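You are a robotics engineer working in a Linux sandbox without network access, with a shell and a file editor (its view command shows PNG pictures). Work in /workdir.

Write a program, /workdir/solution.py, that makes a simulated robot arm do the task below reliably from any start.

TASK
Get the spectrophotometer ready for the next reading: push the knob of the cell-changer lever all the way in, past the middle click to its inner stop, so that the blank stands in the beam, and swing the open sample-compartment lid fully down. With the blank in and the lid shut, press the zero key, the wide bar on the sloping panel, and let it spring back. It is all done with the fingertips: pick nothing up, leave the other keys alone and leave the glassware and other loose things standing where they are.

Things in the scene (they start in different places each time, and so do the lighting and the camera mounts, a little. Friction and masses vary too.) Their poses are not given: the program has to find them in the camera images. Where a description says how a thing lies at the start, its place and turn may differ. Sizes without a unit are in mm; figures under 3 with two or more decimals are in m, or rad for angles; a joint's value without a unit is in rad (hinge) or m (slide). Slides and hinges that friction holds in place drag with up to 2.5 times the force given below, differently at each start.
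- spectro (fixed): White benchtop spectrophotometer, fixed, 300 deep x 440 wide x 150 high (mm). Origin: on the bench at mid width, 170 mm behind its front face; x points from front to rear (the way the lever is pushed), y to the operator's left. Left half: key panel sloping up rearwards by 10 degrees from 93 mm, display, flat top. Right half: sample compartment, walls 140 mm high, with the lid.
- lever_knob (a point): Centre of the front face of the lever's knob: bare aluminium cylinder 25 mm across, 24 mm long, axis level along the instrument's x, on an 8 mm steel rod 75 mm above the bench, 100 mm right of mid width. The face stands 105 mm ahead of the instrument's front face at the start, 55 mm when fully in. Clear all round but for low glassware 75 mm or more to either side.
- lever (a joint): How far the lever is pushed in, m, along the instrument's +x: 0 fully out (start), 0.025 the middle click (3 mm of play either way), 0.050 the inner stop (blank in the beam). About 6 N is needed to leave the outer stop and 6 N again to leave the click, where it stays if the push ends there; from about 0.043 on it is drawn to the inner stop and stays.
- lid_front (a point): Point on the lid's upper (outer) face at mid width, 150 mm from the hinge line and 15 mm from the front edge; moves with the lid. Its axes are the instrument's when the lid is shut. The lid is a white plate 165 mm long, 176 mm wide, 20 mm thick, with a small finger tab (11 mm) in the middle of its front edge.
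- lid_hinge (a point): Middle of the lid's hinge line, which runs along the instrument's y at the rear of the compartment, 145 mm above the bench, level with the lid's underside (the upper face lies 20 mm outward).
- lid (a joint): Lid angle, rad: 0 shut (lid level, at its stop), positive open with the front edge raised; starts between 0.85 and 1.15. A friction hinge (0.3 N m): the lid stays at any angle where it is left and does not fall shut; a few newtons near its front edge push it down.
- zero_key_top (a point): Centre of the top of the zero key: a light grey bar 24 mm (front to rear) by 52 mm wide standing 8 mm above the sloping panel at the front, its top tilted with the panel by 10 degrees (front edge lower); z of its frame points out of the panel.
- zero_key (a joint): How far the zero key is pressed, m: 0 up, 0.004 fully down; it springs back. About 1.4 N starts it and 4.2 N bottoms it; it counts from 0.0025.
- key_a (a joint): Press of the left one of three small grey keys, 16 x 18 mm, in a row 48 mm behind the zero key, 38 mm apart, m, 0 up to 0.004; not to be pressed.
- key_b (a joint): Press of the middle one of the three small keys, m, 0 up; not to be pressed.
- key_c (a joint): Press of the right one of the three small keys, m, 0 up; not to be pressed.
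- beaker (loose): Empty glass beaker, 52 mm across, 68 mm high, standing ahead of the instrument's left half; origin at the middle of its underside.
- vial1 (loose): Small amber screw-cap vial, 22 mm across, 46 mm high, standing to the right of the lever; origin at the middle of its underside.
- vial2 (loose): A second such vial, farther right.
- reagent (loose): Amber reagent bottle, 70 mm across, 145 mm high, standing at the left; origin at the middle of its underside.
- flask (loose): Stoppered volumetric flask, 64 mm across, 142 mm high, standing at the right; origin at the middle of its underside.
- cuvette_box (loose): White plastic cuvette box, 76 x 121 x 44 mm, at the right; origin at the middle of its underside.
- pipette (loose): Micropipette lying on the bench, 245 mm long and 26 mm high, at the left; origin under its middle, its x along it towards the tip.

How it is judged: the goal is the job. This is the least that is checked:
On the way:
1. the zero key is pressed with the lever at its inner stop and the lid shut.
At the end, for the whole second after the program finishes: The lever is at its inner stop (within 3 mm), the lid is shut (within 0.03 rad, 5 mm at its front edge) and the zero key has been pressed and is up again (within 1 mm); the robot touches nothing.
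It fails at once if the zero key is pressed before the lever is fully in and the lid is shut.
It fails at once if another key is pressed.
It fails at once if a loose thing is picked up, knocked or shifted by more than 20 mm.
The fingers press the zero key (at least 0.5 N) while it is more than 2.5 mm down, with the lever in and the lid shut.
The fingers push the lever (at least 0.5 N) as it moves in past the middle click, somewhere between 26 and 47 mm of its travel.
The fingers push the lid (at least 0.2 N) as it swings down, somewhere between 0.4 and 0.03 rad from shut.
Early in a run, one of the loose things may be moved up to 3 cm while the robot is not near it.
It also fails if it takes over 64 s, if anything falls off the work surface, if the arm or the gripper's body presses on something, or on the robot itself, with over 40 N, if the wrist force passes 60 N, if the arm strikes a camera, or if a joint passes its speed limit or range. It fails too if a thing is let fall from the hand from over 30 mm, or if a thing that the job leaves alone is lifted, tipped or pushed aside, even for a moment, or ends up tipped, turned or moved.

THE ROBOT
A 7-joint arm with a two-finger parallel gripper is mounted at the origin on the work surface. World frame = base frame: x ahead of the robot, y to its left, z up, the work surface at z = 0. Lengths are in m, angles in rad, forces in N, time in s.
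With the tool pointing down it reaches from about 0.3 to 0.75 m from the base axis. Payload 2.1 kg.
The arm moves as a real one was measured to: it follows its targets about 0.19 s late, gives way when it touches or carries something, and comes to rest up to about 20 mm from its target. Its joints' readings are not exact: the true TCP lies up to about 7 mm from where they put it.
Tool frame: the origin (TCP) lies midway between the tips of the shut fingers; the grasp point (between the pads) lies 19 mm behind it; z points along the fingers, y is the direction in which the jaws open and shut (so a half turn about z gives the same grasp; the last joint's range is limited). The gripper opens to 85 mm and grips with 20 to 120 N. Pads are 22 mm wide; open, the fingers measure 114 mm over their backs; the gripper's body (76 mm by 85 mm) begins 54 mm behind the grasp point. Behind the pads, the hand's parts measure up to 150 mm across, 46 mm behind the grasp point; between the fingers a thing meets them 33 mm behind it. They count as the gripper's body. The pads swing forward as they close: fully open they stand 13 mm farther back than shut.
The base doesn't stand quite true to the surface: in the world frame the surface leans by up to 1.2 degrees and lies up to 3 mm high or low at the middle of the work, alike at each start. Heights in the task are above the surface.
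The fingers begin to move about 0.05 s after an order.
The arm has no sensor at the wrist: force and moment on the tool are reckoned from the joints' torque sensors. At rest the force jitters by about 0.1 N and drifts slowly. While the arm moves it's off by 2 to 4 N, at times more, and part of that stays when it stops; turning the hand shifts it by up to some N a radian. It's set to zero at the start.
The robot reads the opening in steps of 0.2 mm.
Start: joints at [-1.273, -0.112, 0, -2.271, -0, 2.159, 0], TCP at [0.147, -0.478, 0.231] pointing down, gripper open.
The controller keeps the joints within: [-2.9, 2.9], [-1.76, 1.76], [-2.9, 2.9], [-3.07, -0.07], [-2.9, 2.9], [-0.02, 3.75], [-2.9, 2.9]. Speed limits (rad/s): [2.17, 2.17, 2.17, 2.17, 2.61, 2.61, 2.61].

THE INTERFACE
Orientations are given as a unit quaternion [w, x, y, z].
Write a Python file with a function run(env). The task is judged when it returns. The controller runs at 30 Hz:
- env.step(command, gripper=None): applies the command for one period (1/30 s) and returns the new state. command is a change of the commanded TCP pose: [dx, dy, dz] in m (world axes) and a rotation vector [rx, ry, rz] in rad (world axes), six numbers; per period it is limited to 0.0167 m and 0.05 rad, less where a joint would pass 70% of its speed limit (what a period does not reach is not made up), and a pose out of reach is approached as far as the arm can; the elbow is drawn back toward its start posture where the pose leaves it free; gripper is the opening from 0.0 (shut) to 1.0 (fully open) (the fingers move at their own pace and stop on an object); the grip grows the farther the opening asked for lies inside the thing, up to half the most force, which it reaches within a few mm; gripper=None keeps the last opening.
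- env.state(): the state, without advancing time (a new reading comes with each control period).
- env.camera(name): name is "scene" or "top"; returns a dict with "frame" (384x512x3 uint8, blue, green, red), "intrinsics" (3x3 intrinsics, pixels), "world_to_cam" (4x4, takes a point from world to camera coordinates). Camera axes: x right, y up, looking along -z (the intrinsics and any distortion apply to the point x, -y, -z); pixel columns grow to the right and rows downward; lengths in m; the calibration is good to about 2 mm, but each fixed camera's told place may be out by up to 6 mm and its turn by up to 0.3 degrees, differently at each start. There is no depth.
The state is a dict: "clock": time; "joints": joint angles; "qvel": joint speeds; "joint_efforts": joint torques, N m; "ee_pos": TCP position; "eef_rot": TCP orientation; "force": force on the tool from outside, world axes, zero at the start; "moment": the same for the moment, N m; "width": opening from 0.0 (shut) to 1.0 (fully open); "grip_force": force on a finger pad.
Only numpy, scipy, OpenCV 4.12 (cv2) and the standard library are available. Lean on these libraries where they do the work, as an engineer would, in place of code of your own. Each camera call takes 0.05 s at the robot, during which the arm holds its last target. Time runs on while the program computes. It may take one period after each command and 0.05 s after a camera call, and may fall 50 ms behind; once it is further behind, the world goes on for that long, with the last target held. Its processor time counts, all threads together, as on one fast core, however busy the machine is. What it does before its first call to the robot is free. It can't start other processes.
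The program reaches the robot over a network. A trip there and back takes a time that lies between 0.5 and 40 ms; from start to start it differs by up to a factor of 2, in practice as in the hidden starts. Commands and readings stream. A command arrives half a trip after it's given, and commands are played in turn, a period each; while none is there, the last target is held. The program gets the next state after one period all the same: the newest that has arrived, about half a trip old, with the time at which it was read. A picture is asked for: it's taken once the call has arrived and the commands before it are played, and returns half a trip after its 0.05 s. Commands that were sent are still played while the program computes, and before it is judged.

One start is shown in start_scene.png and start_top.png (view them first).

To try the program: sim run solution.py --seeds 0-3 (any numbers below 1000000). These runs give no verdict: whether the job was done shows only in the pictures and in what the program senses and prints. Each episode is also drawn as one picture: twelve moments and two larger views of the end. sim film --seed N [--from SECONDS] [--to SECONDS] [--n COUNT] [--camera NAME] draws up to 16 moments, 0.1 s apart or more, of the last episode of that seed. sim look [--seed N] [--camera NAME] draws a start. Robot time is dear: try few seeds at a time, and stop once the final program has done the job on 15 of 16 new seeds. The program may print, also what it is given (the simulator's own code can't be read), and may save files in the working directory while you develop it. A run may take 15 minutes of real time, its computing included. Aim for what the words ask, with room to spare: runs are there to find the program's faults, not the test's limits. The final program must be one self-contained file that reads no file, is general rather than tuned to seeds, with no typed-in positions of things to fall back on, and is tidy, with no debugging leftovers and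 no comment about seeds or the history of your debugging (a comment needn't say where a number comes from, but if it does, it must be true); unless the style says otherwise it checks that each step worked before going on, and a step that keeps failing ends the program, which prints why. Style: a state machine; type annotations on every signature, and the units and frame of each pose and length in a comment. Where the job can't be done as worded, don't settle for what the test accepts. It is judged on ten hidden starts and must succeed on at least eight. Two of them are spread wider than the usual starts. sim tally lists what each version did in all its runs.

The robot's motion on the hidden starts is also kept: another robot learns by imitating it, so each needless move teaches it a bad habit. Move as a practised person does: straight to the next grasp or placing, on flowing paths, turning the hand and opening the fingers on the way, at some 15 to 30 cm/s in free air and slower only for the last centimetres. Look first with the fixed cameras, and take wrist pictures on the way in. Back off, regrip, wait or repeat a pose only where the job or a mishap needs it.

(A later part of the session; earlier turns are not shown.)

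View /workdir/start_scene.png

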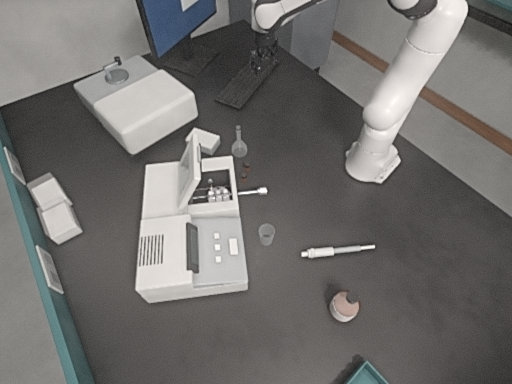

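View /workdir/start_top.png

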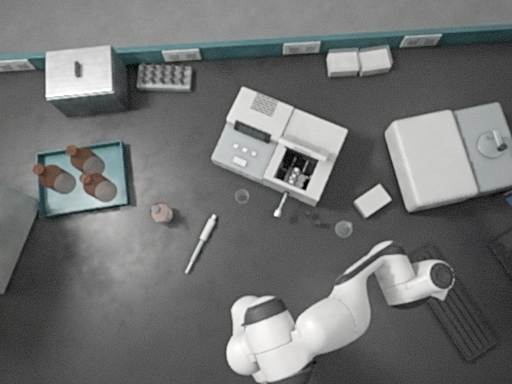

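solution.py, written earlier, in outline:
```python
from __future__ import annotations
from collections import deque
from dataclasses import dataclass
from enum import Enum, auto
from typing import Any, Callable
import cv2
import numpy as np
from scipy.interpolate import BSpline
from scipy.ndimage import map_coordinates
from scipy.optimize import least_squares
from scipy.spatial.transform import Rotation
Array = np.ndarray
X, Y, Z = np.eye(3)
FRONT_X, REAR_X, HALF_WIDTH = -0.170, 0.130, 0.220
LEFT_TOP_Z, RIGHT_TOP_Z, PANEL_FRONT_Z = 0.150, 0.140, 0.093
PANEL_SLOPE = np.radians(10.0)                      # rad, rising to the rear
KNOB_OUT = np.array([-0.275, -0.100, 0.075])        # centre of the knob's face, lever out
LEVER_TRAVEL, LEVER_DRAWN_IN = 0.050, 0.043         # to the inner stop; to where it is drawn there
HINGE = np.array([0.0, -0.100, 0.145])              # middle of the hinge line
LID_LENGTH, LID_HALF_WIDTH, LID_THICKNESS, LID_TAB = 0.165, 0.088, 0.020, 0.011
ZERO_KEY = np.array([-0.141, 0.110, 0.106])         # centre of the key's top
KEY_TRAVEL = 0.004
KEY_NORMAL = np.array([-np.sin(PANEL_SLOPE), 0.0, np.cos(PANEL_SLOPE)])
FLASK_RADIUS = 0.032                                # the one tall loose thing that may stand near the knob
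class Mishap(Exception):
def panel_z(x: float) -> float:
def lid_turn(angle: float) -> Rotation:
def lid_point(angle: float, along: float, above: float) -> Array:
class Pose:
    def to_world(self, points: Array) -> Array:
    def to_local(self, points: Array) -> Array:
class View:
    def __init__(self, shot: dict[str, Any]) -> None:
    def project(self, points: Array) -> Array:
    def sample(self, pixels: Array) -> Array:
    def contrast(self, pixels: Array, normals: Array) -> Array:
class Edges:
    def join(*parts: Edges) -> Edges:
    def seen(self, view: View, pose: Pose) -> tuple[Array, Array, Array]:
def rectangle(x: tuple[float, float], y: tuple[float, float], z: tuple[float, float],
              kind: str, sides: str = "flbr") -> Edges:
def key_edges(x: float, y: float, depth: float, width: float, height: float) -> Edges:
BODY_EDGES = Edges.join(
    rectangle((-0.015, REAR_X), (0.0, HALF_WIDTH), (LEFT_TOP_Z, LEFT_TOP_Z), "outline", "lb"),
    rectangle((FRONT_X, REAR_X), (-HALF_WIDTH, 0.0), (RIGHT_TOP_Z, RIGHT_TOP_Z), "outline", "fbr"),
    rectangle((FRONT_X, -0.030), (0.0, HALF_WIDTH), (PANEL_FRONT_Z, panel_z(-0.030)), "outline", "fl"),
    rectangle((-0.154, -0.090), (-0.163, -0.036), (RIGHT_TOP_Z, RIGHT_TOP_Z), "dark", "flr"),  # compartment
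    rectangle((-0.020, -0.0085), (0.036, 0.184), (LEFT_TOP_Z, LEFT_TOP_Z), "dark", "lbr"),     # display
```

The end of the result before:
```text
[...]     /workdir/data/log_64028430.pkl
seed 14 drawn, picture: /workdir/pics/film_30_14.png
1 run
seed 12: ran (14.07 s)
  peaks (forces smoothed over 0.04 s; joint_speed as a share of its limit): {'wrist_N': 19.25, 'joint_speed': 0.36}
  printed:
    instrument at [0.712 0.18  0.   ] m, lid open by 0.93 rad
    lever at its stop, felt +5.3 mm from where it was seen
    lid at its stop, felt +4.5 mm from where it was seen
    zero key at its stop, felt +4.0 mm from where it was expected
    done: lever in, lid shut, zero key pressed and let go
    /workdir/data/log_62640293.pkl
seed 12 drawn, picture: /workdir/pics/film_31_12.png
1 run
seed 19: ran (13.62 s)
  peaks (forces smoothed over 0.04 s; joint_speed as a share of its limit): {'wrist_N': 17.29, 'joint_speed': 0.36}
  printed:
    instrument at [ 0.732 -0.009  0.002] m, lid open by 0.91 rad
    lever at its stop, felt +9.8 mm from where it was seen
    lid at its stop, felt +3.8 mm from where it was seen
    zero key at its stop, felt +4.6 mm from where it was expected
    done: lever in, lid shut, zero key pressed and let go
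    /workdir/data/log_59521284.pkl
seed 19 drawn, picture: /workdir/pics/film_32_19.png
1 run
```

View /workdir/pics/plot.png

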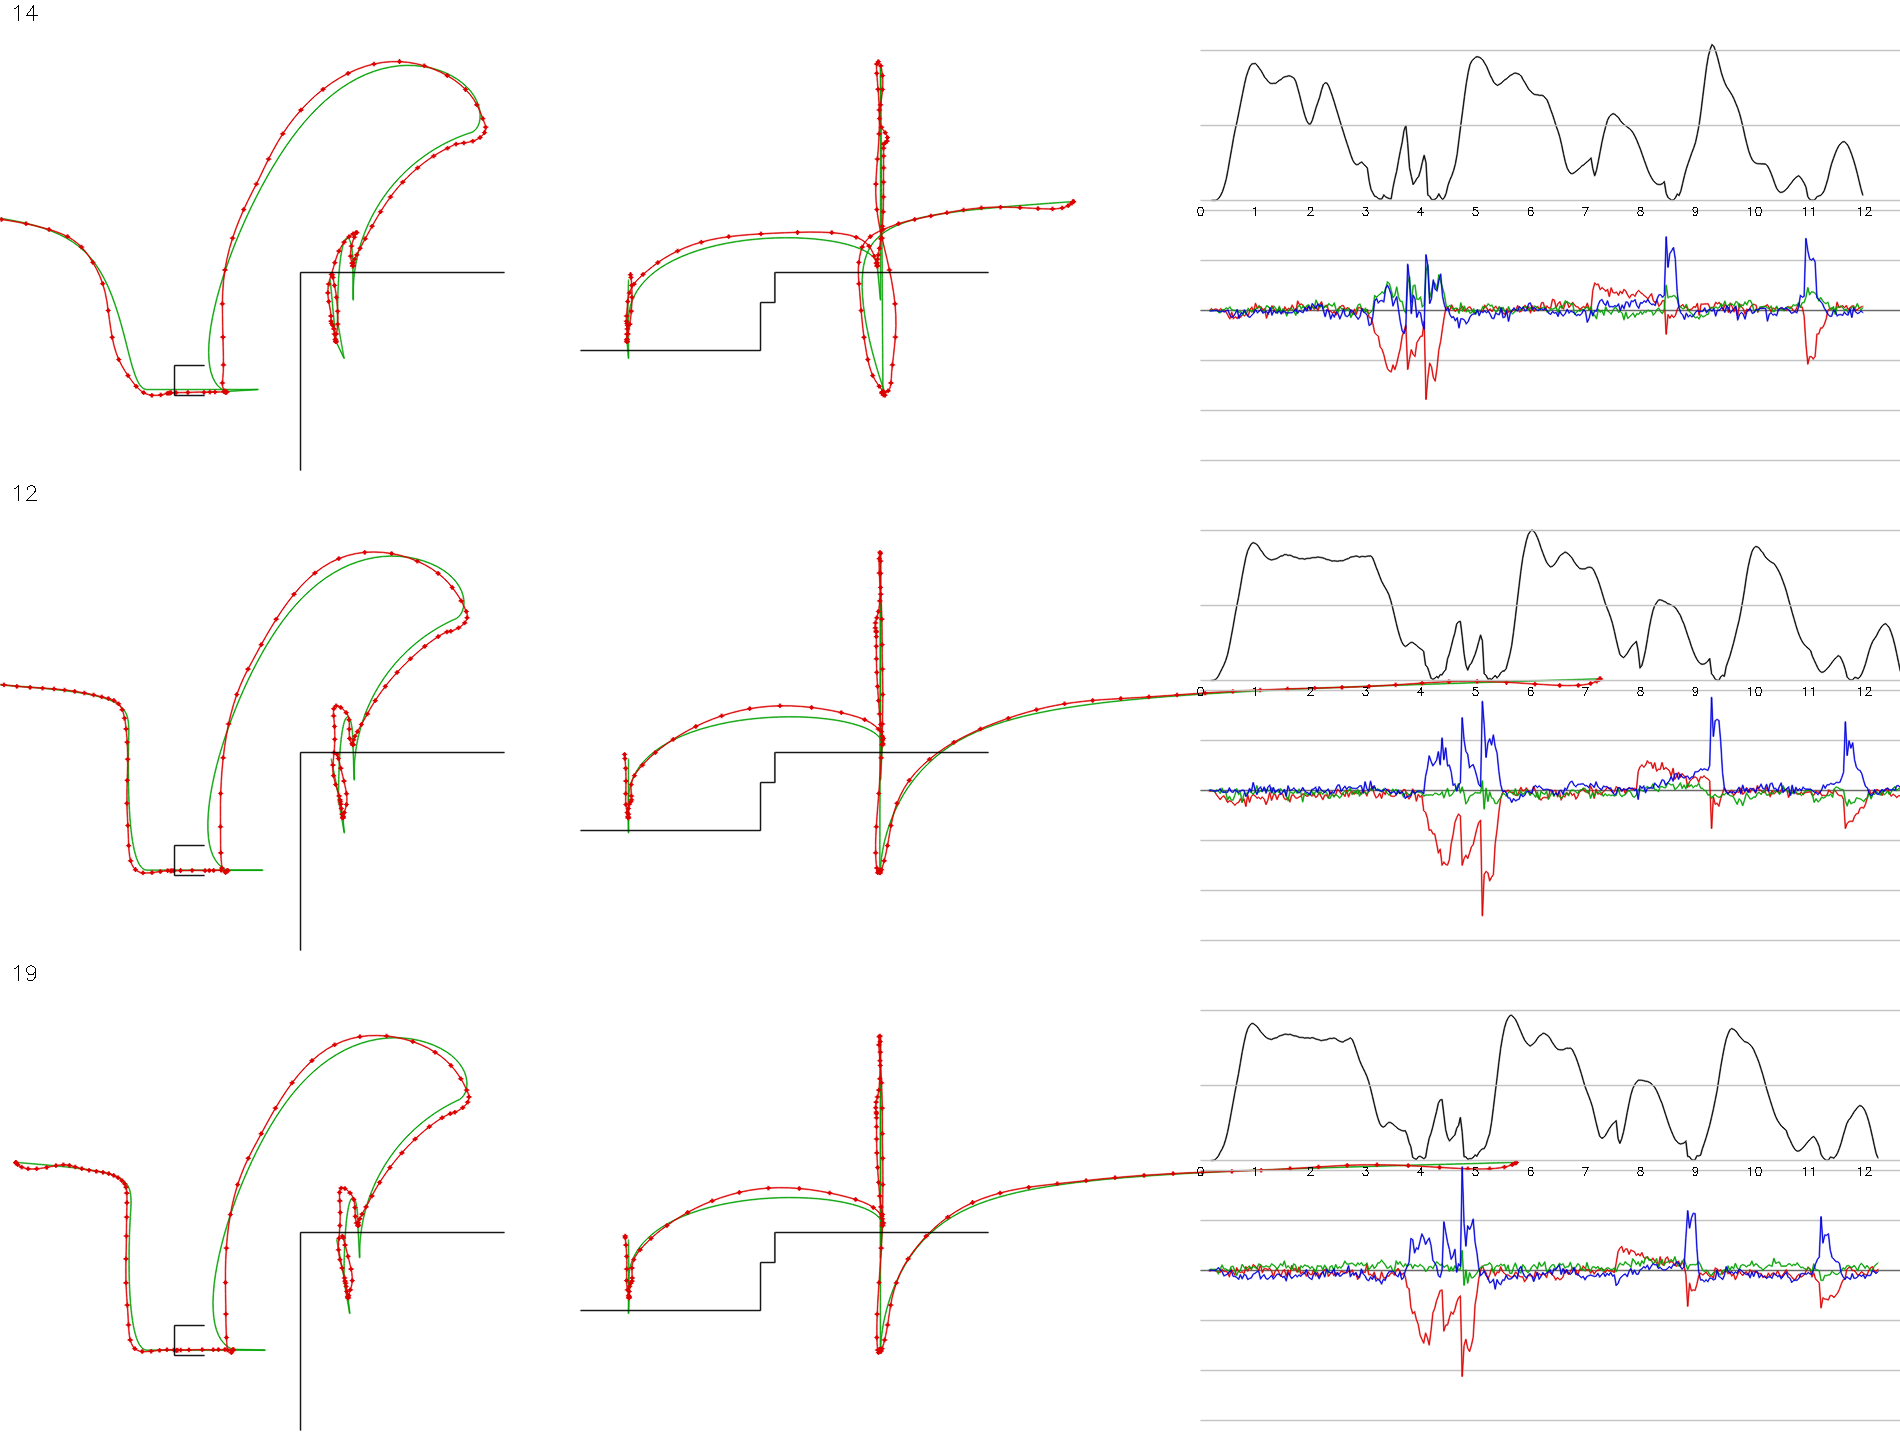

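```bash
cd /workdir; export OMP_NUM_THREADS=1 OPENBLAS_NUM_THREADS=1
cat > audit.py <<'E'
import pickle,sys,numpy as np,cv2
from solution import *
np.set_printoptions(precision=1,suppress=True,linewidth=200)
tiles=[]
for s in sys.argv[1:]:
    d=pickle.load(open(f'data/r{s}.pkl','rb')); L=d['log']; vs=[View(c) for n,i,c in d['shots']]; pose,_=locate_instrument(*vs[:2]); vs[2].shift=vs[1].shift
    tip=pose.to_local(np.array([l['ee_pos'] for l in L])); F=pose.turn.inv().apply([l['force'] for l in L]); lab=np.array([l['label'] for l in L])
    i=np.where(lab=='push/push_lever')[0]; r=F[i[0]-6:i[0],0].mean()-F[i,0]; k=i[np.argmax(r>4)]
    print(s,'lever travel %.1f'%((tip[i[-1],0]-tip[k,0])*1e3),'breakaway %.1f'%r[k-i[0]:k-i[0]+14].max(),'seen',measure_lever(vs[2],pose),measure_lid(vs[2:3],pose),'q4 %.2f'%min(l['joints'][3] for l in L),'max gap %.2f'%np.diff([l['clock'] for l in L]).max())
    i=np.where(lab=='push/press_key')[0]; r=(F[i]-F[i[0]:i[0]+6].mean(0))@KEY_NORMAL; h=(tip[i]-tip[i[-1]])@KEY_NORMAL*1e3
    print('   key mm',h[-10:],'\n   key N ',r[-10:])
    G=np.stack(np.meshgrid(.15-np.arange(330)*.002,.45-np.arange(480)*.002,[.07],indexing='ij'),-1)[:,:,0]
    tiles.append(np.hstack([v.sample(v.project(pose.to_world(G))) for v in vs[1:3]]))
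cv2.imwrite('pics/audit.png',np.vstack(tiles).astype(np.uint8))
E
python3 audit.py 14 12 19; python3 audit.py 0 1 2 3 | grep lever;  python3 audit.py 14 12 19 >/dev/null; sim film --seed 14 --from 1.8 --to 4.6 --n 8
```

View /workdir/pics/audit.png

View /workdir/pics/part_14_0.png

```text
14 lever travel 47.9 breakaway 12.6 seen 0.052500000000000005 0.0 q4 -2.76 max gap 0.11
   key mm [10.8  9.5  8.   6.5  4.8  3.3  1.9  0.8 -0.1  0. ] 
   key N  [ 0.2  0.4  0.7  0.3  1.3  3.7  3.3  3.8 16.2 14.5]
12 lever travel 48.1 breakaway 14.3 seen 0.052500000000000005 0.0 q4 -2.72 max gap 0.10
   key mm [10.4  9.2  7.8  6.2  4.6  3.   1.6  0.5 -0.2  0. ] 
   key N  [ 1.6  1.6  1.4  1.9  1.9  2.   2.9  4.1 15.1  8.2]
19 lever travel 47.4 breakaway 14.5 seen 0.055 0.015 q4 -2.72 max gap 0.09
   key mm [ 9.6  8.3  6.9  5.4  3.8  2.4  1.1  0.2 -0.2  0. ] 
   key N  [ 0.7  0.8  0.7  0.9  1.7  3.   3.9  4.5 13.3  7.8]
0 lever travel 49.5 breakaway 16.6 seen 0.052500000000000005 0.0 q4 -2.69 max gap 0.11
1 lever travel 47.8 breakaway 13.2 seen 0.055 0.0 q4 -2.58 max gap 0.10
2 lever travel 48.3 breakaway 14.7 seen 0.052500000000000005 0.0 q4 -2.75 max gap 0.12
3 lever travel 48.0 breakaway 13.2 seen 0.052500000000000005 0.0 q4 -2.75 max gap 0.09
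picture: /workdir/pics/part_1_14.png
```

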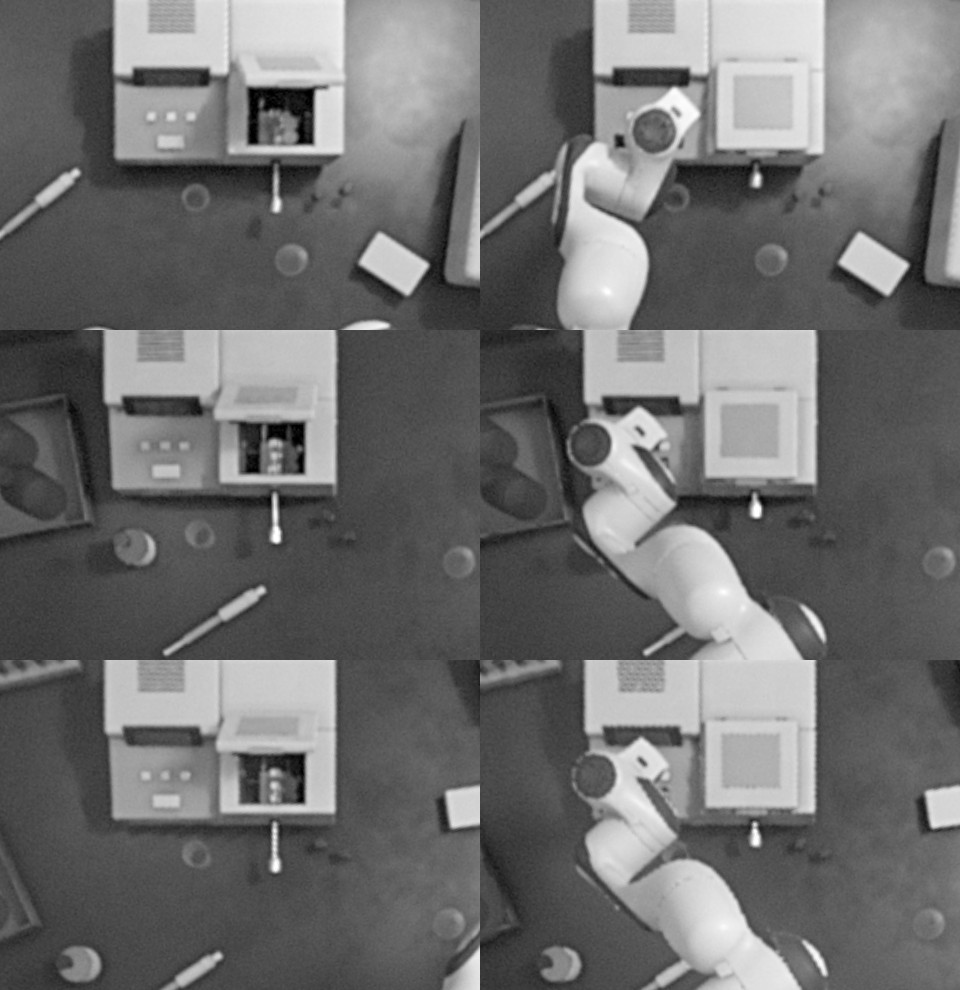

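```text
The path /workdir/pics/part_14_0.png does not exist. Please provide a valid path.
```

View /workdir/pics/part_1_14.png

```bash
cd /workdir; export OMP_NUM_THREADS=1 OPENBLAS_NUM_THREADS=1
cat > tv2.py <<'E'
# vision under extra calibration error, shifted/turned worlds and changed exposure
import pickle,numpy as np
from solution import *
rng=np.random.default_rng(0); bad=0; E=[];Q=[];A=[]
for s in range(20):
    d=pickle.load(open(f'data/s{s}.pkl','rb')); vs=[View(d[n][0]) for n in('scene','top')]; p0,_=locate_instrument(*vs); a0=measure_lid(vs,p0)
    for k in range(8):
        W=np.eye(4); W[:3,:3]=Rotation.from_rotvec([0,0,rng.uniform(-.4,.4)]).as_matrix(); W[:3,3]=p0.origin-W[:3,:3]@p0.origin+[rng.uniform(-.1,.1),rng.uniform(-.2,.2),0]
        vs=[]
        for n in('scene','top'):
            c=dict(d[n][0]); D=np.eye(4); u=rng.normal(size=(2,3)); u/=np.linalg.norm(u,axis=1)[:,None]; D[:3,:3]=Rotation.from_rotvec(u[0]*.004).as_matrix(); D[:3,3]=u[1]*.005
            c['world_to_cam']=D@c['world_to_cam']@np.linalg.inv(W); c['frame']=np.clip(c['frame']*rng.uniform(.6,1.2)+rng.normal(0,3,c['frame'].shape),0,255).astype(np.uint8); vs.append(View(c))
        p,q=locate_instrument(*vs); e=p.to_world(KNOB_OUT)-(W@np.r_[p0.to_world(KNOB_OUT),1])[:3]; E.append(np.linalg.norm(e)); Q.append(q); A.append(abs(measure_lid(vs,p)-a0))
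print('knob err mm',np.percentile(E,[50,95,100])*1e3,'share',np.percentile(Q,[0,5,50]),'lid',np.percentile(A,[50,95,100]))
E
python3 tv2.py; cat solution.py
```

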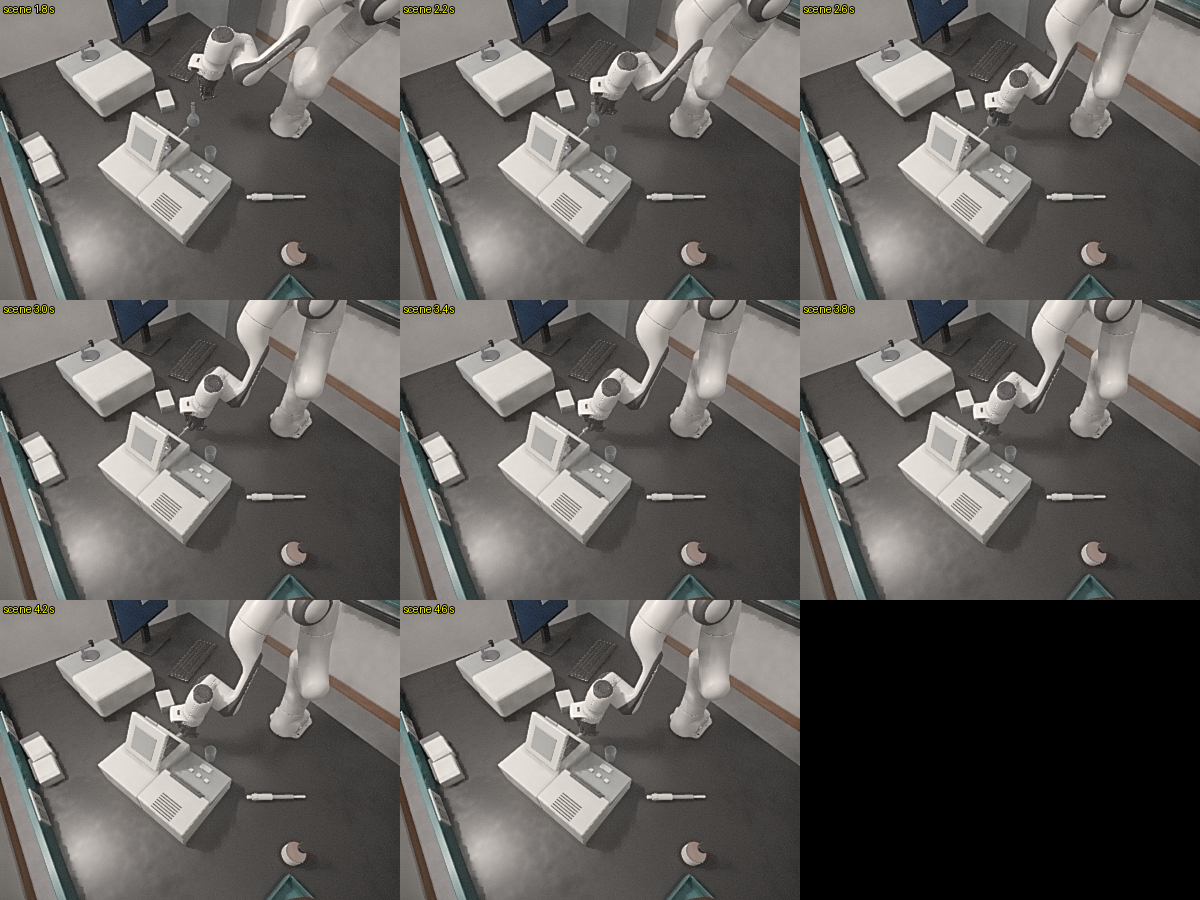

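```text
knob err mm [ 4.20280145  6.7420645  15.59189467] share [0.35714286 0.79285714 0.90217391] lid [0.    0.03  0.045]
"""Ready a spectrophotometer: push the cell lever in, shut the lid, press the zero key.

Lengths are in m, angles in rad, forces in N and times in s, unless a comment says otherwise.
Frames:
  world       the robot's base: x ahead, y left, z up.
  instrument  origin on the bench under the lid's hinge line, at the instrument's mid width;
              x to the rear, y to the operator's left, z up.
  tool        origin (TCP) between the tips of the shut fingers, z along them, y across the jaws.
"""
from __future__ import annotations

from collections import deque
from dataclasses import dataclass
from enum import Enum, auto
from typing import Any, Callable

import cv2
import numpy as np
from scipy.interpolate import BSpline
from scipy.ndimage import map_coordinates
from scipy.optimize import least_squares
from scipy.spatial.transform import Rotation

Array = np.ndarray
X, Y, Z = np.eye(3)

# ---------------------------------------------------------------- the instrument's shape
# All in m, instrument frame.
FRONT_X, REAR_X, HALF_WIDTH = -0.170, 0.130, 0.220
LEFT_TOP_Z, RIGHT_TOP_Z, PANEL_FRONT_Z = 0.150, 0.140, 0.093
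PANEL_SLOPE = np.radians(10.0)                      # rad, rising to the rear
KNOB_OUT = np.array([-0.275, -0.100, 0.075])        # centre of the knob's face, lever out
LEVER_TRAVEL, LEVER_DRAWN_IN = 0.050, 0.043         # to the inner stop; to where it is drawn there
HINGE = np.array([0.0, -0.100, 0.145])              # middle of the hinge line
LID_LENGTH, LID_HALF_WIDTH, LID_THICKNESS, LID_TAB = 0.165, 0.088, 0.020, 0.011
ZERO_KEY = np.array([-0.141, 0.110, 0.106])         # centre of the key's top
KEY_TRAVEL = 0.004
KEY_NORMAL = np.array([-np.sin(PANEL_SLOPE), 0.0, np.cos(PANEL_SLOPE)])
FLASK_RADIUS = 0.032                                # the one tall loose thing that may stand near the knob


class Mishap(Exception):
    """A step did not work; the message says why."""


def panel_z(x: float) -> float:
    """Height (m) of the key panel at x (m), instrument frame."""
    return PANEL_FRONT_Z + (x - FRONT_X) * np.tan(PANEL_SLOPE)


def lid_turn(angle: float) -> Rotation:
    """Turn of the lid from shut to `angle` (rad), instrument axes."""
    return Rotation.from_rotvec(angle * Y)


def lid_point(angle: float, along: float, above: float) -> Array:
    """Point (m, instrument frame) at the lid's mid width, `along` (m) from the hinge
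    and `above` (m) its underside, with the lid at `angle` (rad)."""
    return HINGE + lid_turn(angle).apply([-along, 0.0, above])


@dataclass(frozen=True)
class Pose:
    """The instrument frame in the world: origin in m, and its turn."""
    origin: Array
    turn: Rotation

    def to_world(self, points: Array) -> Array:
        """Points (m) from the instrument frame to the world."""
        return points @ self.turn.as_matrix().T + self.origin

    def to_local(self, points: Array) -> Array:
        """Points (m) from the world to the instrument frame."""
        return (points - self.origin) @ self.turn.as_matrix()


# ---------------------------------------------------------------- vision
class View:
    """One grey picture with its calibration."""

    def __init__(self, shot: dict[str, Any]) -> None:
        self.grey = cv2.cvtColor(shot["frame"], cv2.COLOR_BGR2GRAY).astype(np.float32)
        to_cam = np.asarray(shot["world_to_cam"])
        self.matrix = shot["intrinsics"] @ np.diag([1.0, -1.0, -1.0]) @ to_cam[:3]
        self.centre = np.linalg.inv(to_cam)[:3, 3]      # m, world
        self.focal = shot["intrinsics"][0][0]           # px
        self.shift = np.zeros(2)                        # px, makes up for the mount's error

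    def project(self, points: Array) -> Array:
        """Pixels (column, row) of points (m, world)."""
        homogeneous = points @ self.matrix[:, :3].T + self.matrix[:, 3]
        return homogeneous[..., :2] / homogeneous[..., 2:] + self.shift

    def sample(self, pixels: Array) -> Array:
        """Grey levels at pixels (column, row)."""
        return map_coordinates(self.grey, [pixels[..., 1], pixels[..., 0]], order=1, mode="nearest")

    def contrast(self, pixels: Array, normals: Array) -> Array:
        """Drop in grey level across pixels, going along unit normals in the picture."""
        return self.sample(pixels - 0.75 * normals) - self.sample(pixels + 0.75 * normals)


@dataclass(frozen=True)
class Edges:
    """Points (m, instrument frame) on light-to-dark edges, a row each."""
    points: Array
    along: Array        # unit vector along the edge
    darker: Array       # unit vector to the dark side
    outline: Array      # whether the dark side is the bench, seen past a side face

    @staticmethod
    def join(*parts: Edges) -> Edges:
        return Edges(*(np.concatenate(column) for column in zip(*(vars(p).values() for p in parts))))

    def seen(self, view: View, pose: Pose) -> tuple[Array, Array, Array]:
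        """Points (m, instrument frame) that show as edges, their pixels and normals to the dark side."""
        facing = np.sum((pose.to_local(view.centre) - self.points) * self.darker, axis=1) > 0
        keep = ~(self.outline & facing)
        points = self.points[keep]
        pixels, ahead, aside = (view.project(pose.to_world(points + 0.001 * step))
                                for step in (0.0, self.along[keep], self.darker[keep]))
        normals = (ahead - pixels)[:, ::-1] * [1.0, -1.0]
        normals *= np.sign(np.sum(normals * (aside - pixels), axis=1, keepdims=True))
        return points, pixels, normals / (np.linalg.norm(normals, axis=1, keepdims=True) + 1e-12)


def rectangle(x: tuple[float, float], y: tuple[float, float], z: tuple[float, float],
              kind: str, sides: str = "flbr") -> Edges:
    """Front, left, back and right sides of a rectangle spanning x and y, at heights z (front, back).

    In m, instrument frame. `kind` is "light" or "dark" for a patch on a face, or "outline".
    """
    corners = np.array([(x[0], y[0], z[0]), (x[0], y[1], z[0]), (x[1], y[1], z[1]), (x[1], y[0], z[1])])
    parts = []
    for side, start, end, outward in zip("flbr", corners, np.roll(corners, -1, axis=0), (-X, Y, X, -Y)):
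        if side in sides:
            length = np.linalg.norm(end - start)
            count = max(1, int(length / 0.010))
            parts.append(Edges(np.linspace(start, end, count + 2)[1:-1],
                               np.tile((end - start) / length, (count, 1)),
                               np.tile(-outward if kind == "dark" else outward, (count, 1)),
                               np.full(count, kind == "outline")))
    return Edges.join(*parts)


def key_edges(x: float, y: float, depth: float, width: float, height: float) -> Edges:
    """Top of a key centred at x, y that stands `height` above the panel (m, instrument frame)."""
    front, back = x - depth / 2, x + depth / 2
    return rectangle((front, back), (y - width / 2, y + width / 2),
                     (panel_z(front) + height, panel_z(back) + height), "light")


# Edges of the body, m, instrument frame.
BODY_EDGES = Edges.join(
    rectangle((-0.015, REAR_X), (0.0, HALF_WIDTH), (LEFT_TOP_Z, LEFT_TOP_Z), "outline", "lb"),
    rectangle((FRONT_X, REAR_X), (-HALF_WIDTH, 0.0), (RIGHT_TOP_Z, RIGHT_TOP_Z), "outline", "fbr"),
    rectangle((FRONT_X, -0.030), (0.0, HALF_WIDTH), (PANEL_FRONT_Z, panel_z(-0.030)), "outline", "fl"),
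    rectangle((-0.154, -0.090), (-0.163, -0.036), (RIGHT_TOP_Z, RIGHT_TOP_Z), "dark", "flr"),  # compartment
    rectangle((-0.020, -0.0085), (0.036, 0.184), (LEFT_TOP_Z, LEFT_TOP_Z), "dark", "lbr"),     # display
    key_edges(ZERO_KEY[0], ZERO_KEY[1], 0.024, 0.052, 0.008),
    *(key_edges(ZERO_KEY[0] + 0.048, ZERO_KEY[1] + dy, 0.016, 0.018, 0.006) for dy in (-0.038, 0.0, 0.038)))

# Edges of the shut lid, m, from the middle of the hinge line: its grey label and its rim.
LID_EDGES = Edges.join(
    rectangle((-0.125, -0.028), (-0.055, 0.055), (LID_THICKNESS, LID_THICKNESS), "dark"),
    rectangle((-LID_LENGTH, -0.060), (-LID_HALF_WIDTH, LID_HALF_WIDTH), (LID_THICKNESS, LID_THICKNESS),
              "outline", "r"),
    rectangle((-LID_LENGTH, 0.0), (-0.060, 0.060), (0.0, 0.0), "light", "f"))

# The instrument from above, as patches: x from, x to, y from, y to (m, instrument frame), grey level.
PLAN = ((-0.180, REAR_X, -HALF_WIDTH, HALF_WIDTH, 200),     # body
        (-0.180, -0.030, 0.0, HALF_WIDTH, 165),             # key panel
        (-0.040, -0.005, 0.036, 0.184, 50),                 # display
        (-0.154, -0.060, -0.163, -0.036, 60),               # open compartment
        (0.060, REAR_X, 0.065, 0.155, 160))                 # vent
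BENCH_GREY = 80


def search_bench(top: View) -> Array:
    """Rough x, y (m) and yaw (rad) of the instrument in the world, by matching its plan."""
    cell, half = 0.008, 36                                          # m; template radius in cells
    xs, ys = np.arange(0.10, 1.20, cell), np.arange(-0.75, 0.75, cell)      # m, world
    grid = np.stack(np.meshgrid(xs, ys, [RIGHT_TOP_Z], indexing="ij"), axis=-1)[:, :, 0]
    bench = cv2.GaussianBlur(top.sample(top.project(grid)), (0, 0), 0.6)
    dx, dy = cell * np.mgrid[-half:half + 1, -half:half + 1]
    matches = []
    for yaw in np.radians(np.arange(-75.0, 76.0, 3.0)):
        x, y = np.cos(yaw) * dx + np.sin(yaw) * dy, np.cos(yaw) * dy - np.sin(yaw) * dx
        template = np.full(x.shape, BENCH_GREY, np.float32)
        for x0, x1, y0, y1, grey in PLAN:
            template[(x > x0) & (x < x1) & (y > y0) & (y < y1)] = grey
        scores = cv2.matchTemplate(bench, cv2.GaussianBlur(template, (0, 0), 0.7), cv2.TM_CCOEFF_NORMED)
        _, score, _, (column, row) = cv2.minMaxLoc(scores)
        matches.append((score, xs[row + half], ys[column + half], yaw))
    return np.array(max(matches)[1:])


def match_edges(view: View, pose: Pose, reach: float) -> tuple[Array, Array, Array, float]:
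    """Look up to `reach` (px) across each body edge for it in the picture.

    Returns the points found (m, instrument frame), their pixels and normals, and the share found.
    """
    points, pixels, normals = BODY_EDGES.seen(view, pose)
    steps = np.arange(-reach, reach + 0.01, 0.25)
    contrast = view.contrast(pixels[:, None] + steps[:, None] * normals[:, None], normals[:, None])
    best = contrast.argmax(axis=1)
    found = (contrast.max(axis=1) > 12.0) & (best > 0) & (best < len(steps) - 1)
    return points[found], (pixels + steps[best, None] * normals)[found], normals[found], found.mean()


def locate_instrument(scene: View, top: View) -> tuple[Pose, float]:
    """Fit the instrument's pose and each view's shift to the edges in both pictures.

    Also returns the share of the edges found in the poorer view.
    """
    views = (scene, top)
    # Unknowns: x, y (m), yaw (rad); then, expected near zero with this spread:
    # the bench's height (m) and lean about x and y (rad), and the two views' shifts (px).
    spread = np.array([0.0015, 0.004, 0.004, 0.5, 0.5, 0.6, 0.6])

    def adopt(unknowns: Array) -> Pose:
        scene.shift, top.shift = unknowns[6:8], unknowns[8:10]
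        lean = Rotation.from_rotvec([unknowns[4], unknowns[5], 0.0])
        return Pose(unknowns[[0, 1, 3]], lean * Rotation.from_rotvec(unknowns[2] * Z))

    def residuals(unknowns: Array, matches: list[tuple[Array, Array, Array, float]]) -> Array:
        pose = adopt(unknowns)
        misses = np.concatenate([np.sum((view.project(pose.to_world(points)) - pixels) * normals, axis=1)
                                 for view, (points, pixels, normals, _) in zip(views, matches)]) / 0.5
        return np.r_[np.sign(misses) * np.sqrt(np.log1p(misses ** 2)), unknowns[3:] / spread]   # Cauchy loss

    unknowns = np.r_[search_bench(top), np.zeros(7)]
    for reach in (8.0, 6.0, 3.0, 2.0):
        matches = [match_edges(view, adopt(unknowns), reach) for view in views]
        unknowns = least_squares(residuals, unknowns, args=(matches,), x_scale=[0.003] * 6 + [1.0] * 4,
                                 ftol=1e-4).x
    pose = adopt(unknowns)
    return pose, min(match_edges(view, pose, 1.5)[3] for view in views)


def measure_lid(views: tuple[View, ...], pose: Pose) -> float:
    """The lid angle (rad) at which its edges show best."""
    def score(angle: float) -> float:
        lid = Pose(pose.to_world(HINGE), pose.turn * lid_turn(angle))
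        return sum(np.clip(view.contrast(*LID_EDGES.seen(view, lid)[1:]), -25.0, 25.0).sum() for view in views)

    return float(max(np.arange(0.0, 1.35, 0.015), key=score))


def measure_lever(top: View, pose: Pose) -> float | None:
    """How far the lever is in (m), from where its knob stands out of the bench; None if it doesn't show."""
    def grey(face: Array, x: tuple[float, float], y: tuple[float, float]) -> float:
        patch = np.stack(np.meshgrid(np.linspace(*x, 5), np.linspace(*y, 5), [0.0]), axis=-1)
        return top.sample(top.project(pose.to_world(face + patch))).mean()

    def contrast(travel: float) -> float:
        face, length, width = KNOB_OUT + travel * X, (0.003, 0.020), (-0.008, 0.008)    # m, from the face
        around = max(grey(face, (-0.016, -0.007), width),
                     grey(face, length, (0.018, 0.026)), grey(face, length, (-0.026, -0.018)))
        return grey(face, length, width) - around

    travel = max(np.arange(-0.005, LEVER_TRAVEL + 0.006, 0.0025), key=contrast)
    return float(travel) if contrast(travel) > 20.0 else None


def find_flask(views: tuple[View, ...], pose: Pose) -> Array | None:
    """Centre of the flask's bulb (m, instrument frame) if it stands near the knob, ahead or to the right."""
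    ahead, aside = np.mgrid[-0.190:0.010:0.004, -0.160:0.030:0.004]         # m, from the knob
    bulbs = np.column_stack([KNOB_OUT[0] + ahead.ravel(), KNOB_OUT[1] + aside.ravel(),
                             np.full(ahead.size, FLASK_RADIUS)])
    centres = pose.to_world(bulbs)
    turns = np.linspace(0.0, 2.0 * np.pi, 20, endpoint=False)
    normals = np.column_stack([np.cos(turns), np.sin(turns)])
    scores = np.zeros(len(bulbs))       # how plainly a pale disc shows there
    for view in views:
        radii = FLASK_RADIUS * view.focal / np.linalg.norm(centres - view.centre, axis=1)   # px
        rims = view.project(centres)[:, None] + radii[:, None, None] * normals
        scores += np.clip(view.contrast(rims, normals), -10.0, 10.0).mean(axis=1) / len(views)
    return bulbs[scores.argmax()] if scores.max() > 4.0 else None


# ---------------------------------------------------------------- motion
PERIOD = 1.0 / 30.0                         # s
MAX_MOVE, MAX_SPIN = 0.011, 0.045           # m and rad commanded in one period
LAG_PERIODS = 7                             # the readings trail the commands by about this many periods
CRUISE_SPEED = 0.25                         # m/s, in free air
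ACCELERATION = 0.5                          # m/s^2, along a path and across it
< truncated lines 289-327 >
....0, length / (np.linalg.norm(vector) + 1e-12))


@dataclass(frozen=True)
class Stop:
    """The end of a part's travel, as the fingertips should find it. Instrument frame."""
    place: Array            # m, the TCP with the part at its stop
    inward: Array           # unit vector, the way the part moves there
    tolerance: float        # m, along `inward`
    force: float            # N, more than the part resists anywhere short of the stop
    stroke: float = np.inf  # m; once pushed this far the part is home, and a light force will do


class Arm:
    """Steers the fingertips. Positions (m), turns and forces (N) are all in the instrument frame."""

    def __init__(self, env: Any, frame: Pose) -> None:
        self.env, self.frame = env, frame
        self.trail: list[Array] = []        # the TCP as read, each period
        self.forces: list[Array] = []       # the force on the tool, each period
        self.read(env.state())
        self.target, self.target_turn = self.tip, self.turn     # the pose last commanded
        self.goal, self.goal_turn = self.tip, self.turn         # the pose last asked for
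        self.due = deque([(self.goal, self.goal_turn)] * LAG_PERIODS, maxlen=LAG_PERIODS)   # goals under way
        self.trim = np.zeros(6)             # m and rad, makes up for sag and friction

    def read(self, state: dict[str, Any]) -> None:
        """Take in a new state of the robot."""
        self.tip = self.frame.to_local(np.asarray(state["ee_pos"]))
        self.turn = self.frame.turn.inv() * Rotation.from_quat(state["eef_rot"], scalar_first=True)
        self.trail.append(self.tip)
        self.forces.append(self.frame.turn.inv().apply(state["force"]))

    def step(self, goal: Array, goal_turn: Rotation, pushing: Array | None = None) -> None:
        """Head for a TCP pose for one period. No trim builds up along `pushing`, a unit vector."""
        due, due_turn = self.due[0]
        error = np.r_[due - self.tip, (due_turn * self.turn.inv()).as_rotvec()]
        standing = error.copy()
        if pushing is not None:
            standing[:3] -= pushing * (error[:3] @ pushing)
        self.trim = np.clip(self.trim + TRIM_RATE * PERIOD * standing, -TRIM_LIMIT, TRIM_LIMIT)
        lead = self.trim + GAIN * error
        wanted_turn = Rotation.from_rotvec(lead[3:]) * goal_turn
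        move = shorten(goal + lead[:3] - self.target, MAX_MOVE)
        spin = shorten((wanted_turn * self.target_turn.inv()).as_rotvec(), MAX_SPIN)
        self.goal, self.goal_turn = goal, goal_turn
        self.due.append((goal, goal_turn))
        self.target, self.target_turn = self.target + move, Rotation.from_rotvec(spin) * self.target_turn
        self.read(self.env.step(self.frame.turn.apply([move, spin]).ravel(), gripper=FINGER_GAP))

    def let_up(self) -> None:
        """Ask for no more than where the tips are, which takes the load off them."""
        self.goal = self.tip
        self.due.extend([(self.goal, self.goal_turn)] * LAG_PERIODS)

    def settle(self) -> None:
        """Let the arm catch up with the pose last asked for."""
        for _ in range(LAG_PERIODS):
            self.step(self.goal, self.goal_turn)

    def round_base(self, end: Array) -> Array:
        """A control point (m) on the way to `end` (m) that keeps the hand from cutting close to the base."""
        ends = self.frame.to_world(np.array([self.goal, end]))      # m, world
        between = 0.4 * ends[0] + 0.6 * ends[1]
        between[:2] *= max(1.0, np.linalg.norm(ends[:, :2], axis=1).min() / np.linalg.norm(between[:2]))
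        return self.frame.to_local(between)

    def travel(self, controls: list[Array], turn: Rotation, last_speed: float) -> None:
        """Flow through free air along control points (m), turning the hand to `turn` on the way.

        Arrives at `last_speed` (m/s), so that a push can follow without a halt.
        """
        points = pace(spline(self.goal, *controls), CRUISE_SPEED, 0.0, last_speed)
        phases = np.minimum(1.0, np.linspace(0.0, 1.15, len(points)))
        first_turn = self.goal_turn
        swing = (turn * first_turn.inv()).as_rotvec()
        for count, (point, phase) in enumerate(zip(points, phases)):
            self.step(point, Rotation.from_rotvec(swing * phase ** 2 * (3.0 - 2.0 * phase)) * first_turn)
            if count > 2 * LAG_PERIODS and np.linalg.norm(self.forces[-1]) > BUMP_FORCE:
                self.let_up()
                raise Mishap("the hand ran into something")

    def push(self, points: Array, stop: Stop) -> float:
        """Push along points (m), one a period, until the tips are held up.

        Returns how far past `stop` (m) that was, and raises Mishap if it was not the stop.
        """
        unloaded = np.mean(self.forces[-6:], axis=0)    # N, the reading's offset in this posture
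        first_touch = np.inf                            # m past the stop, so negative once touched
        held = False
        for point, heading in zip(points, np.gradient(points, axis=0)):
            heading = heading / np.linalg.norm(heading)
            self.step(point, self.goal_turn, heading)
            past = float((self.tip - stop.place) @ stop.inward)
            resistance = (unloaded - np.mean(self.forces[-2:], axis=0)) @ heading
            if resistance > TOUCH_FORCE:
                first_touch = min(first_touch, past)
            needed = 2.0 * TOUCH_FORCE if past - first_touch > stop.stroke else stop.force
            still = (self.tip - self.trail[-3]) @ heading < 0.001
            held = resistance > (needed if still and past > -stop.tolerance else stop.force + EXTRA_FORCE)
            if held or past > stop.tolerance:
                break
        self.let_up()
        if not held:
            raise Mishap("the fingers met no stop")
        if abs(past) > stop.tolerance:
            raise Mishap(f"the fingers were held up {1000 * past:+.0f} mm from where the stop should be")
        return past

    def retrace(self, distance: float) -> None:
        """Go back by `distance` (m) the way the tips came, and come to rest."""
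        trail = np.array(self.trail[::-1])
        covered = np.r_[0.0, np.cumsum(np.linalg.norm(np.diff(trail, axis=0), axis=1))]
        marks = np.linspace(0.0, min(distance, covered[-1]), 12)[1:]
        self.travel(list(trail[np.searchsorted(covered, marks)]), self.goal_turn, 0.0)
        self.settle()


# ---------------------------------------------------------------- the job
UPRIGHT = Rotation.from_rotvec(np.pi * X)                       # tool straight down, instrument frame
LEANING = Rotation.from_rotvec(-PANEL_SLOPE * Y) * UPRIGHT      # tool square to the panel, instrument frame
CLEAR_Z = 0.210                                                 # m over the bench, well above the glassware
MAX_ROLL = np.radians(20.0)                                     # rad, of the hand away from the flask
LID_PUSH_RADIUS = 0.140                                         # m along the lid, from hinge to fingertips
LEVER_SPEED, LID_SPEED, KEY_SPEED = 0.06, 0.07, 0.04            # m/s, on meeting each part
MAX_TRIES = 3


class State(Enum):
    LOOK = auto()
    PUSH_LEVER = auto()
    SHUT_LID = auto()
    CONFIRM = auto()
    PRESS_KEY = auto()
    WITHDRAW = auto()
    DONE = auto()


class Job:
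    """The state machine. Each state's method returns the next state, or raises Mishap.

    Points are in m, in the instrument frame.
    """
    pose: Pose                  # the instrument in the world
    shifts: dict[str, Array]    # px, for each camera
    arm: Arm
    lid_angle: float            # rad, as last seen
    flask: Array | None         # None unless it stands near the knob
    lever_in: bool = False

    def __init__(self, env: Any) -> None:
        self.env = env
        self.felt = np.zeros(3)     # m, where the arm feels the instrument, less where the cameras see it

    def view(self, name: str) -> View:
        """A new picture, with the shift that was found for its camera at the first look."""
        view = View(self.env.camera(name))
        view.shift = self.shifts[name]
        return view

    def look(self) -> State:
        """Find the instrument, the lid's angle and the flask with both cameras."""
        scene, top = View(self.env.camera("scene")), View(self.env.camera("top"))
        self.pose, share = locate_instrument(scene, top)
        if share < 0.55:
            raise Mishap(f"only {share:.0%} of the instrument's edges were found")
        self.shifts = {"scene": scene.shift, "top": top.shift}
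        self.lid_angle = measure_lid((scene, top), self.pose)
        self.flask = find_flask((scene, top), self.pose)
        self.arm = Arm(self.env, self.pose)
        print(f"instrument at {self.pose.origin.round(3)} m, lid open by {self.lid_angle:.2f} rad")
        return State.PUSH_LEVER

    def push_lever(self) -> State:
        """Pass over the glassware, come down ahead of the knob and push it to its inner stop."""
        roll = 0.0      # rad about the lever; tips the hand to the left, away from a flask that is near
        if self.flask is not None:
            distance = np.linalg.norm((self.flask - KNOB_OUT + 0.040 * X)[:2])      # m, from the way down
            roll = np.interp(distance, [0.10, 0.14], [MAX_ROLL, 0.0])
        turn = Rotation.from_rotvec(-roll * X) * UPRIGHT
        up = -turn.apply(Z)
        touch = KNOB_OUT - PAD_HALF_WIDTH * X - 0.008 * up      # TCP with the tips across the knob's face
        stop = Stop(touch + LEVER_TRAVEL * X, X, tolerance=0.020, force=22.0, stroke=LEVER_DRAWN_IN)
        ready, drop = touch - 0.012 * X, touch - 0.028 * X
        overhead = drop + up * (CLEAR_Z - drop[2]) / up[2]
        self.arm.travel([self.arm.round_base(overhead), overhead, drop, ready], turn, LEVER_SPEED)
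        line = pace(spline(ready, stop.place + 0.070 * X), LEVER_SPEED, LEVER_SPEED, LEVER_SPEED)
        self.felt[0] = self.arm.push(line, stop)
        self.lever_in = True
        print(f"lever at its stop, felt {1000 * self.felt[0]:+.1f} mm from where it was seen")
        return State.SHUT_LID

    def shut_lid(self) -> State:
        """Reach over the lid's raised edge and draw it down along its arc to its stop."""
        def on_lid(angle: float) -> Array:
            """TCP (m, instrument frame) with the tips' near edge on the lid at `angle` (rad)."""
            return (lid_point(angle, LID_PUSH_RADIUS, LID_THICKNESS) + self.felt
                    + PAD_HALF_WIDTH * LEANING.apply(X))

        first = self.lid_angle + 0.09                           # rad, just clear of the lid
        ready = on_lid(first)
        behind = ready + 0.012 * lid_turn(first).apply(Z)
        edge = lid_point(self.lid_angle, LID_LENGTH + LID_TAB, LID_THICKNESS / 2) + self.felt
        self.arm.travel([self.arm.goal - 0.040 * X + 0.015 * Z, edge - 0.100 * X + 0.050 * Z,
                         np.r_[behind[:2], edge[2] + 0.038], behind, ready], LEANING, LID_SPEED)
        angles = np.linspace(first, -0.35, 200)                 # rad; runs on past shut, as the arm gives way
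        speeds = np.minimum(np.interp(first - angles, [0.12, 0.30], [LID_SPEED, 0.15]),
                            np.interp(angles, [0.0, 0.25], [0.05, 0.15]))
        arc = pace(np.array([on_lid(angle) for angle in angles]), speeds, LID_SPEED, LID_SPEED)
        self.felt[2] -= self.arm.push(arc, Stop(on_lid(0.0), -Z, tolerance=0.016, force=10.0))
        print(f"lid at its stop, felt {1000 * self.felt[2]:+.1f} mm from where it was seen")
        return State.CONFIRM

    def confirm(self) -> State:
        """Cross to the zero key and, with the hand out of the way, look at the lever and the lid."""
        ready = ZERO_KEY + self.felt + 0.015 * KEY_NORMAL
        self.arm.travel([self.arm.goal + 0.035 * Z, ready + 0.085 * Z, ready], LEANING, KEY_SPEED)
        top = self.view("top")
        lever, self.lid_angle = measure_lever(top, self.pose), measure_lid((top,), self.pose)
        self.lever_in = lever is None or lever > 0.75 * LEVER_TRAVEL    # if unseen, go by what was felt
        if not self.lever_in:
            raise Mishap(f"the lever is seen only {1000 * lever:.0f} mm in")
        if self.lid_angle > 0.2:
            raise Mishap(f"the lid is seen open by {self.lid_angle:.2f} rad")
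        return State.PRESS_KEY

    def press_key(self) -> State:
        """Press the zero key to the bottom."""
        stop = Stop(ZERO_KEY + self.felt - KEY_TRAVEL * KEY_NORMAL, -KEY_NORMAL, tolerance=0.010, force=7.5)
        line = pace(spline(self.arm.goal, stop.place - 0.040 * KEY_NORMAL), KEY_SPEED, KEY_SPEED, KEY_SPEED)
        past = self.arm.push(line, stop)
        print(f"zero key at its stop, felt {-1000 * past:+.1f} mm from where it was expected")
        return State.WITHDRAW

    def withdraw(self) -> State:
        """Lift off, so that the key springs back."""
        key_top = ZERO_KEY + self.felt
        self.arm.travel([key_top + 0.050 * KEY_NORMAL], LEANING, 0.0)
        self.arm.settle()
        if (self.arm.tip - key_top) @ KEY_NORMAL < 0.020:
            raise Mishap("the fingers are not clear of the key")
        return State.DONE

    def recover(self, state: State) -> State:
        """Get clear after a mishap in `state`; returns the state to go on from."""
        if state is State.PUSH_LEVER:
            self.arm.retrace(0.22)
        elif state is State.SHUT_LID:
            self.arm.retrace(0.35)
            self.lid_angle = measure_lid((self.view("scene"), self.view("top")), self.pose)
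        elif state is State.CONFIRM:
            self.arm.travel([np.r_[self.arm.goal[:2], CLEAR_Z], np.r_[KNOB_OUT[0], self.arm.goal[1], CLEAR_Z]],
                            LEANING, 0.0)
            return State.SHUT_LID if self.lever_in else State.PUSH_LEVER
        elif state is State.PRESS_KEY:
            self.arm.retrace(0.025)
        return state


def run(env: Any) -> None:
    """Do the job; a step that fails MAX_TRIES times ends it."""
    job = Job(env)
    steps: dict[State, Callable[[], State]] = {
        State.LOOK: job.look, State.PUSH_LEVER: job.push_lever, State.SHUT_LID: job.shut_lid,
        State.CONFIRM: job.confirm, State.PRESS_KEY: job.press_key, State.WITHDRAW: job.withdraw}
    mishaps = dict.fromkeys(State, 0)
    state = State.LOOK
    while state is not State.DONE:
        try:
            state = steps[state]()
        except Mishap as mishap:
            mishaps[state] += 1
            print(f"{state.name} failed: {mishap}")
            try:
                next_state = job.recover(state)
            except Mishap as blocked:
                print(f"giving up: on backing off, {blocked}")
                return
            if mishaps[state] == MAX_TRIES:
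                print(f"giving up: {state.name} failed {MAX_TRIES} times")
                return
            state = next_state
    print("done: lever in, lid shut, zero key pressed and let go")
```

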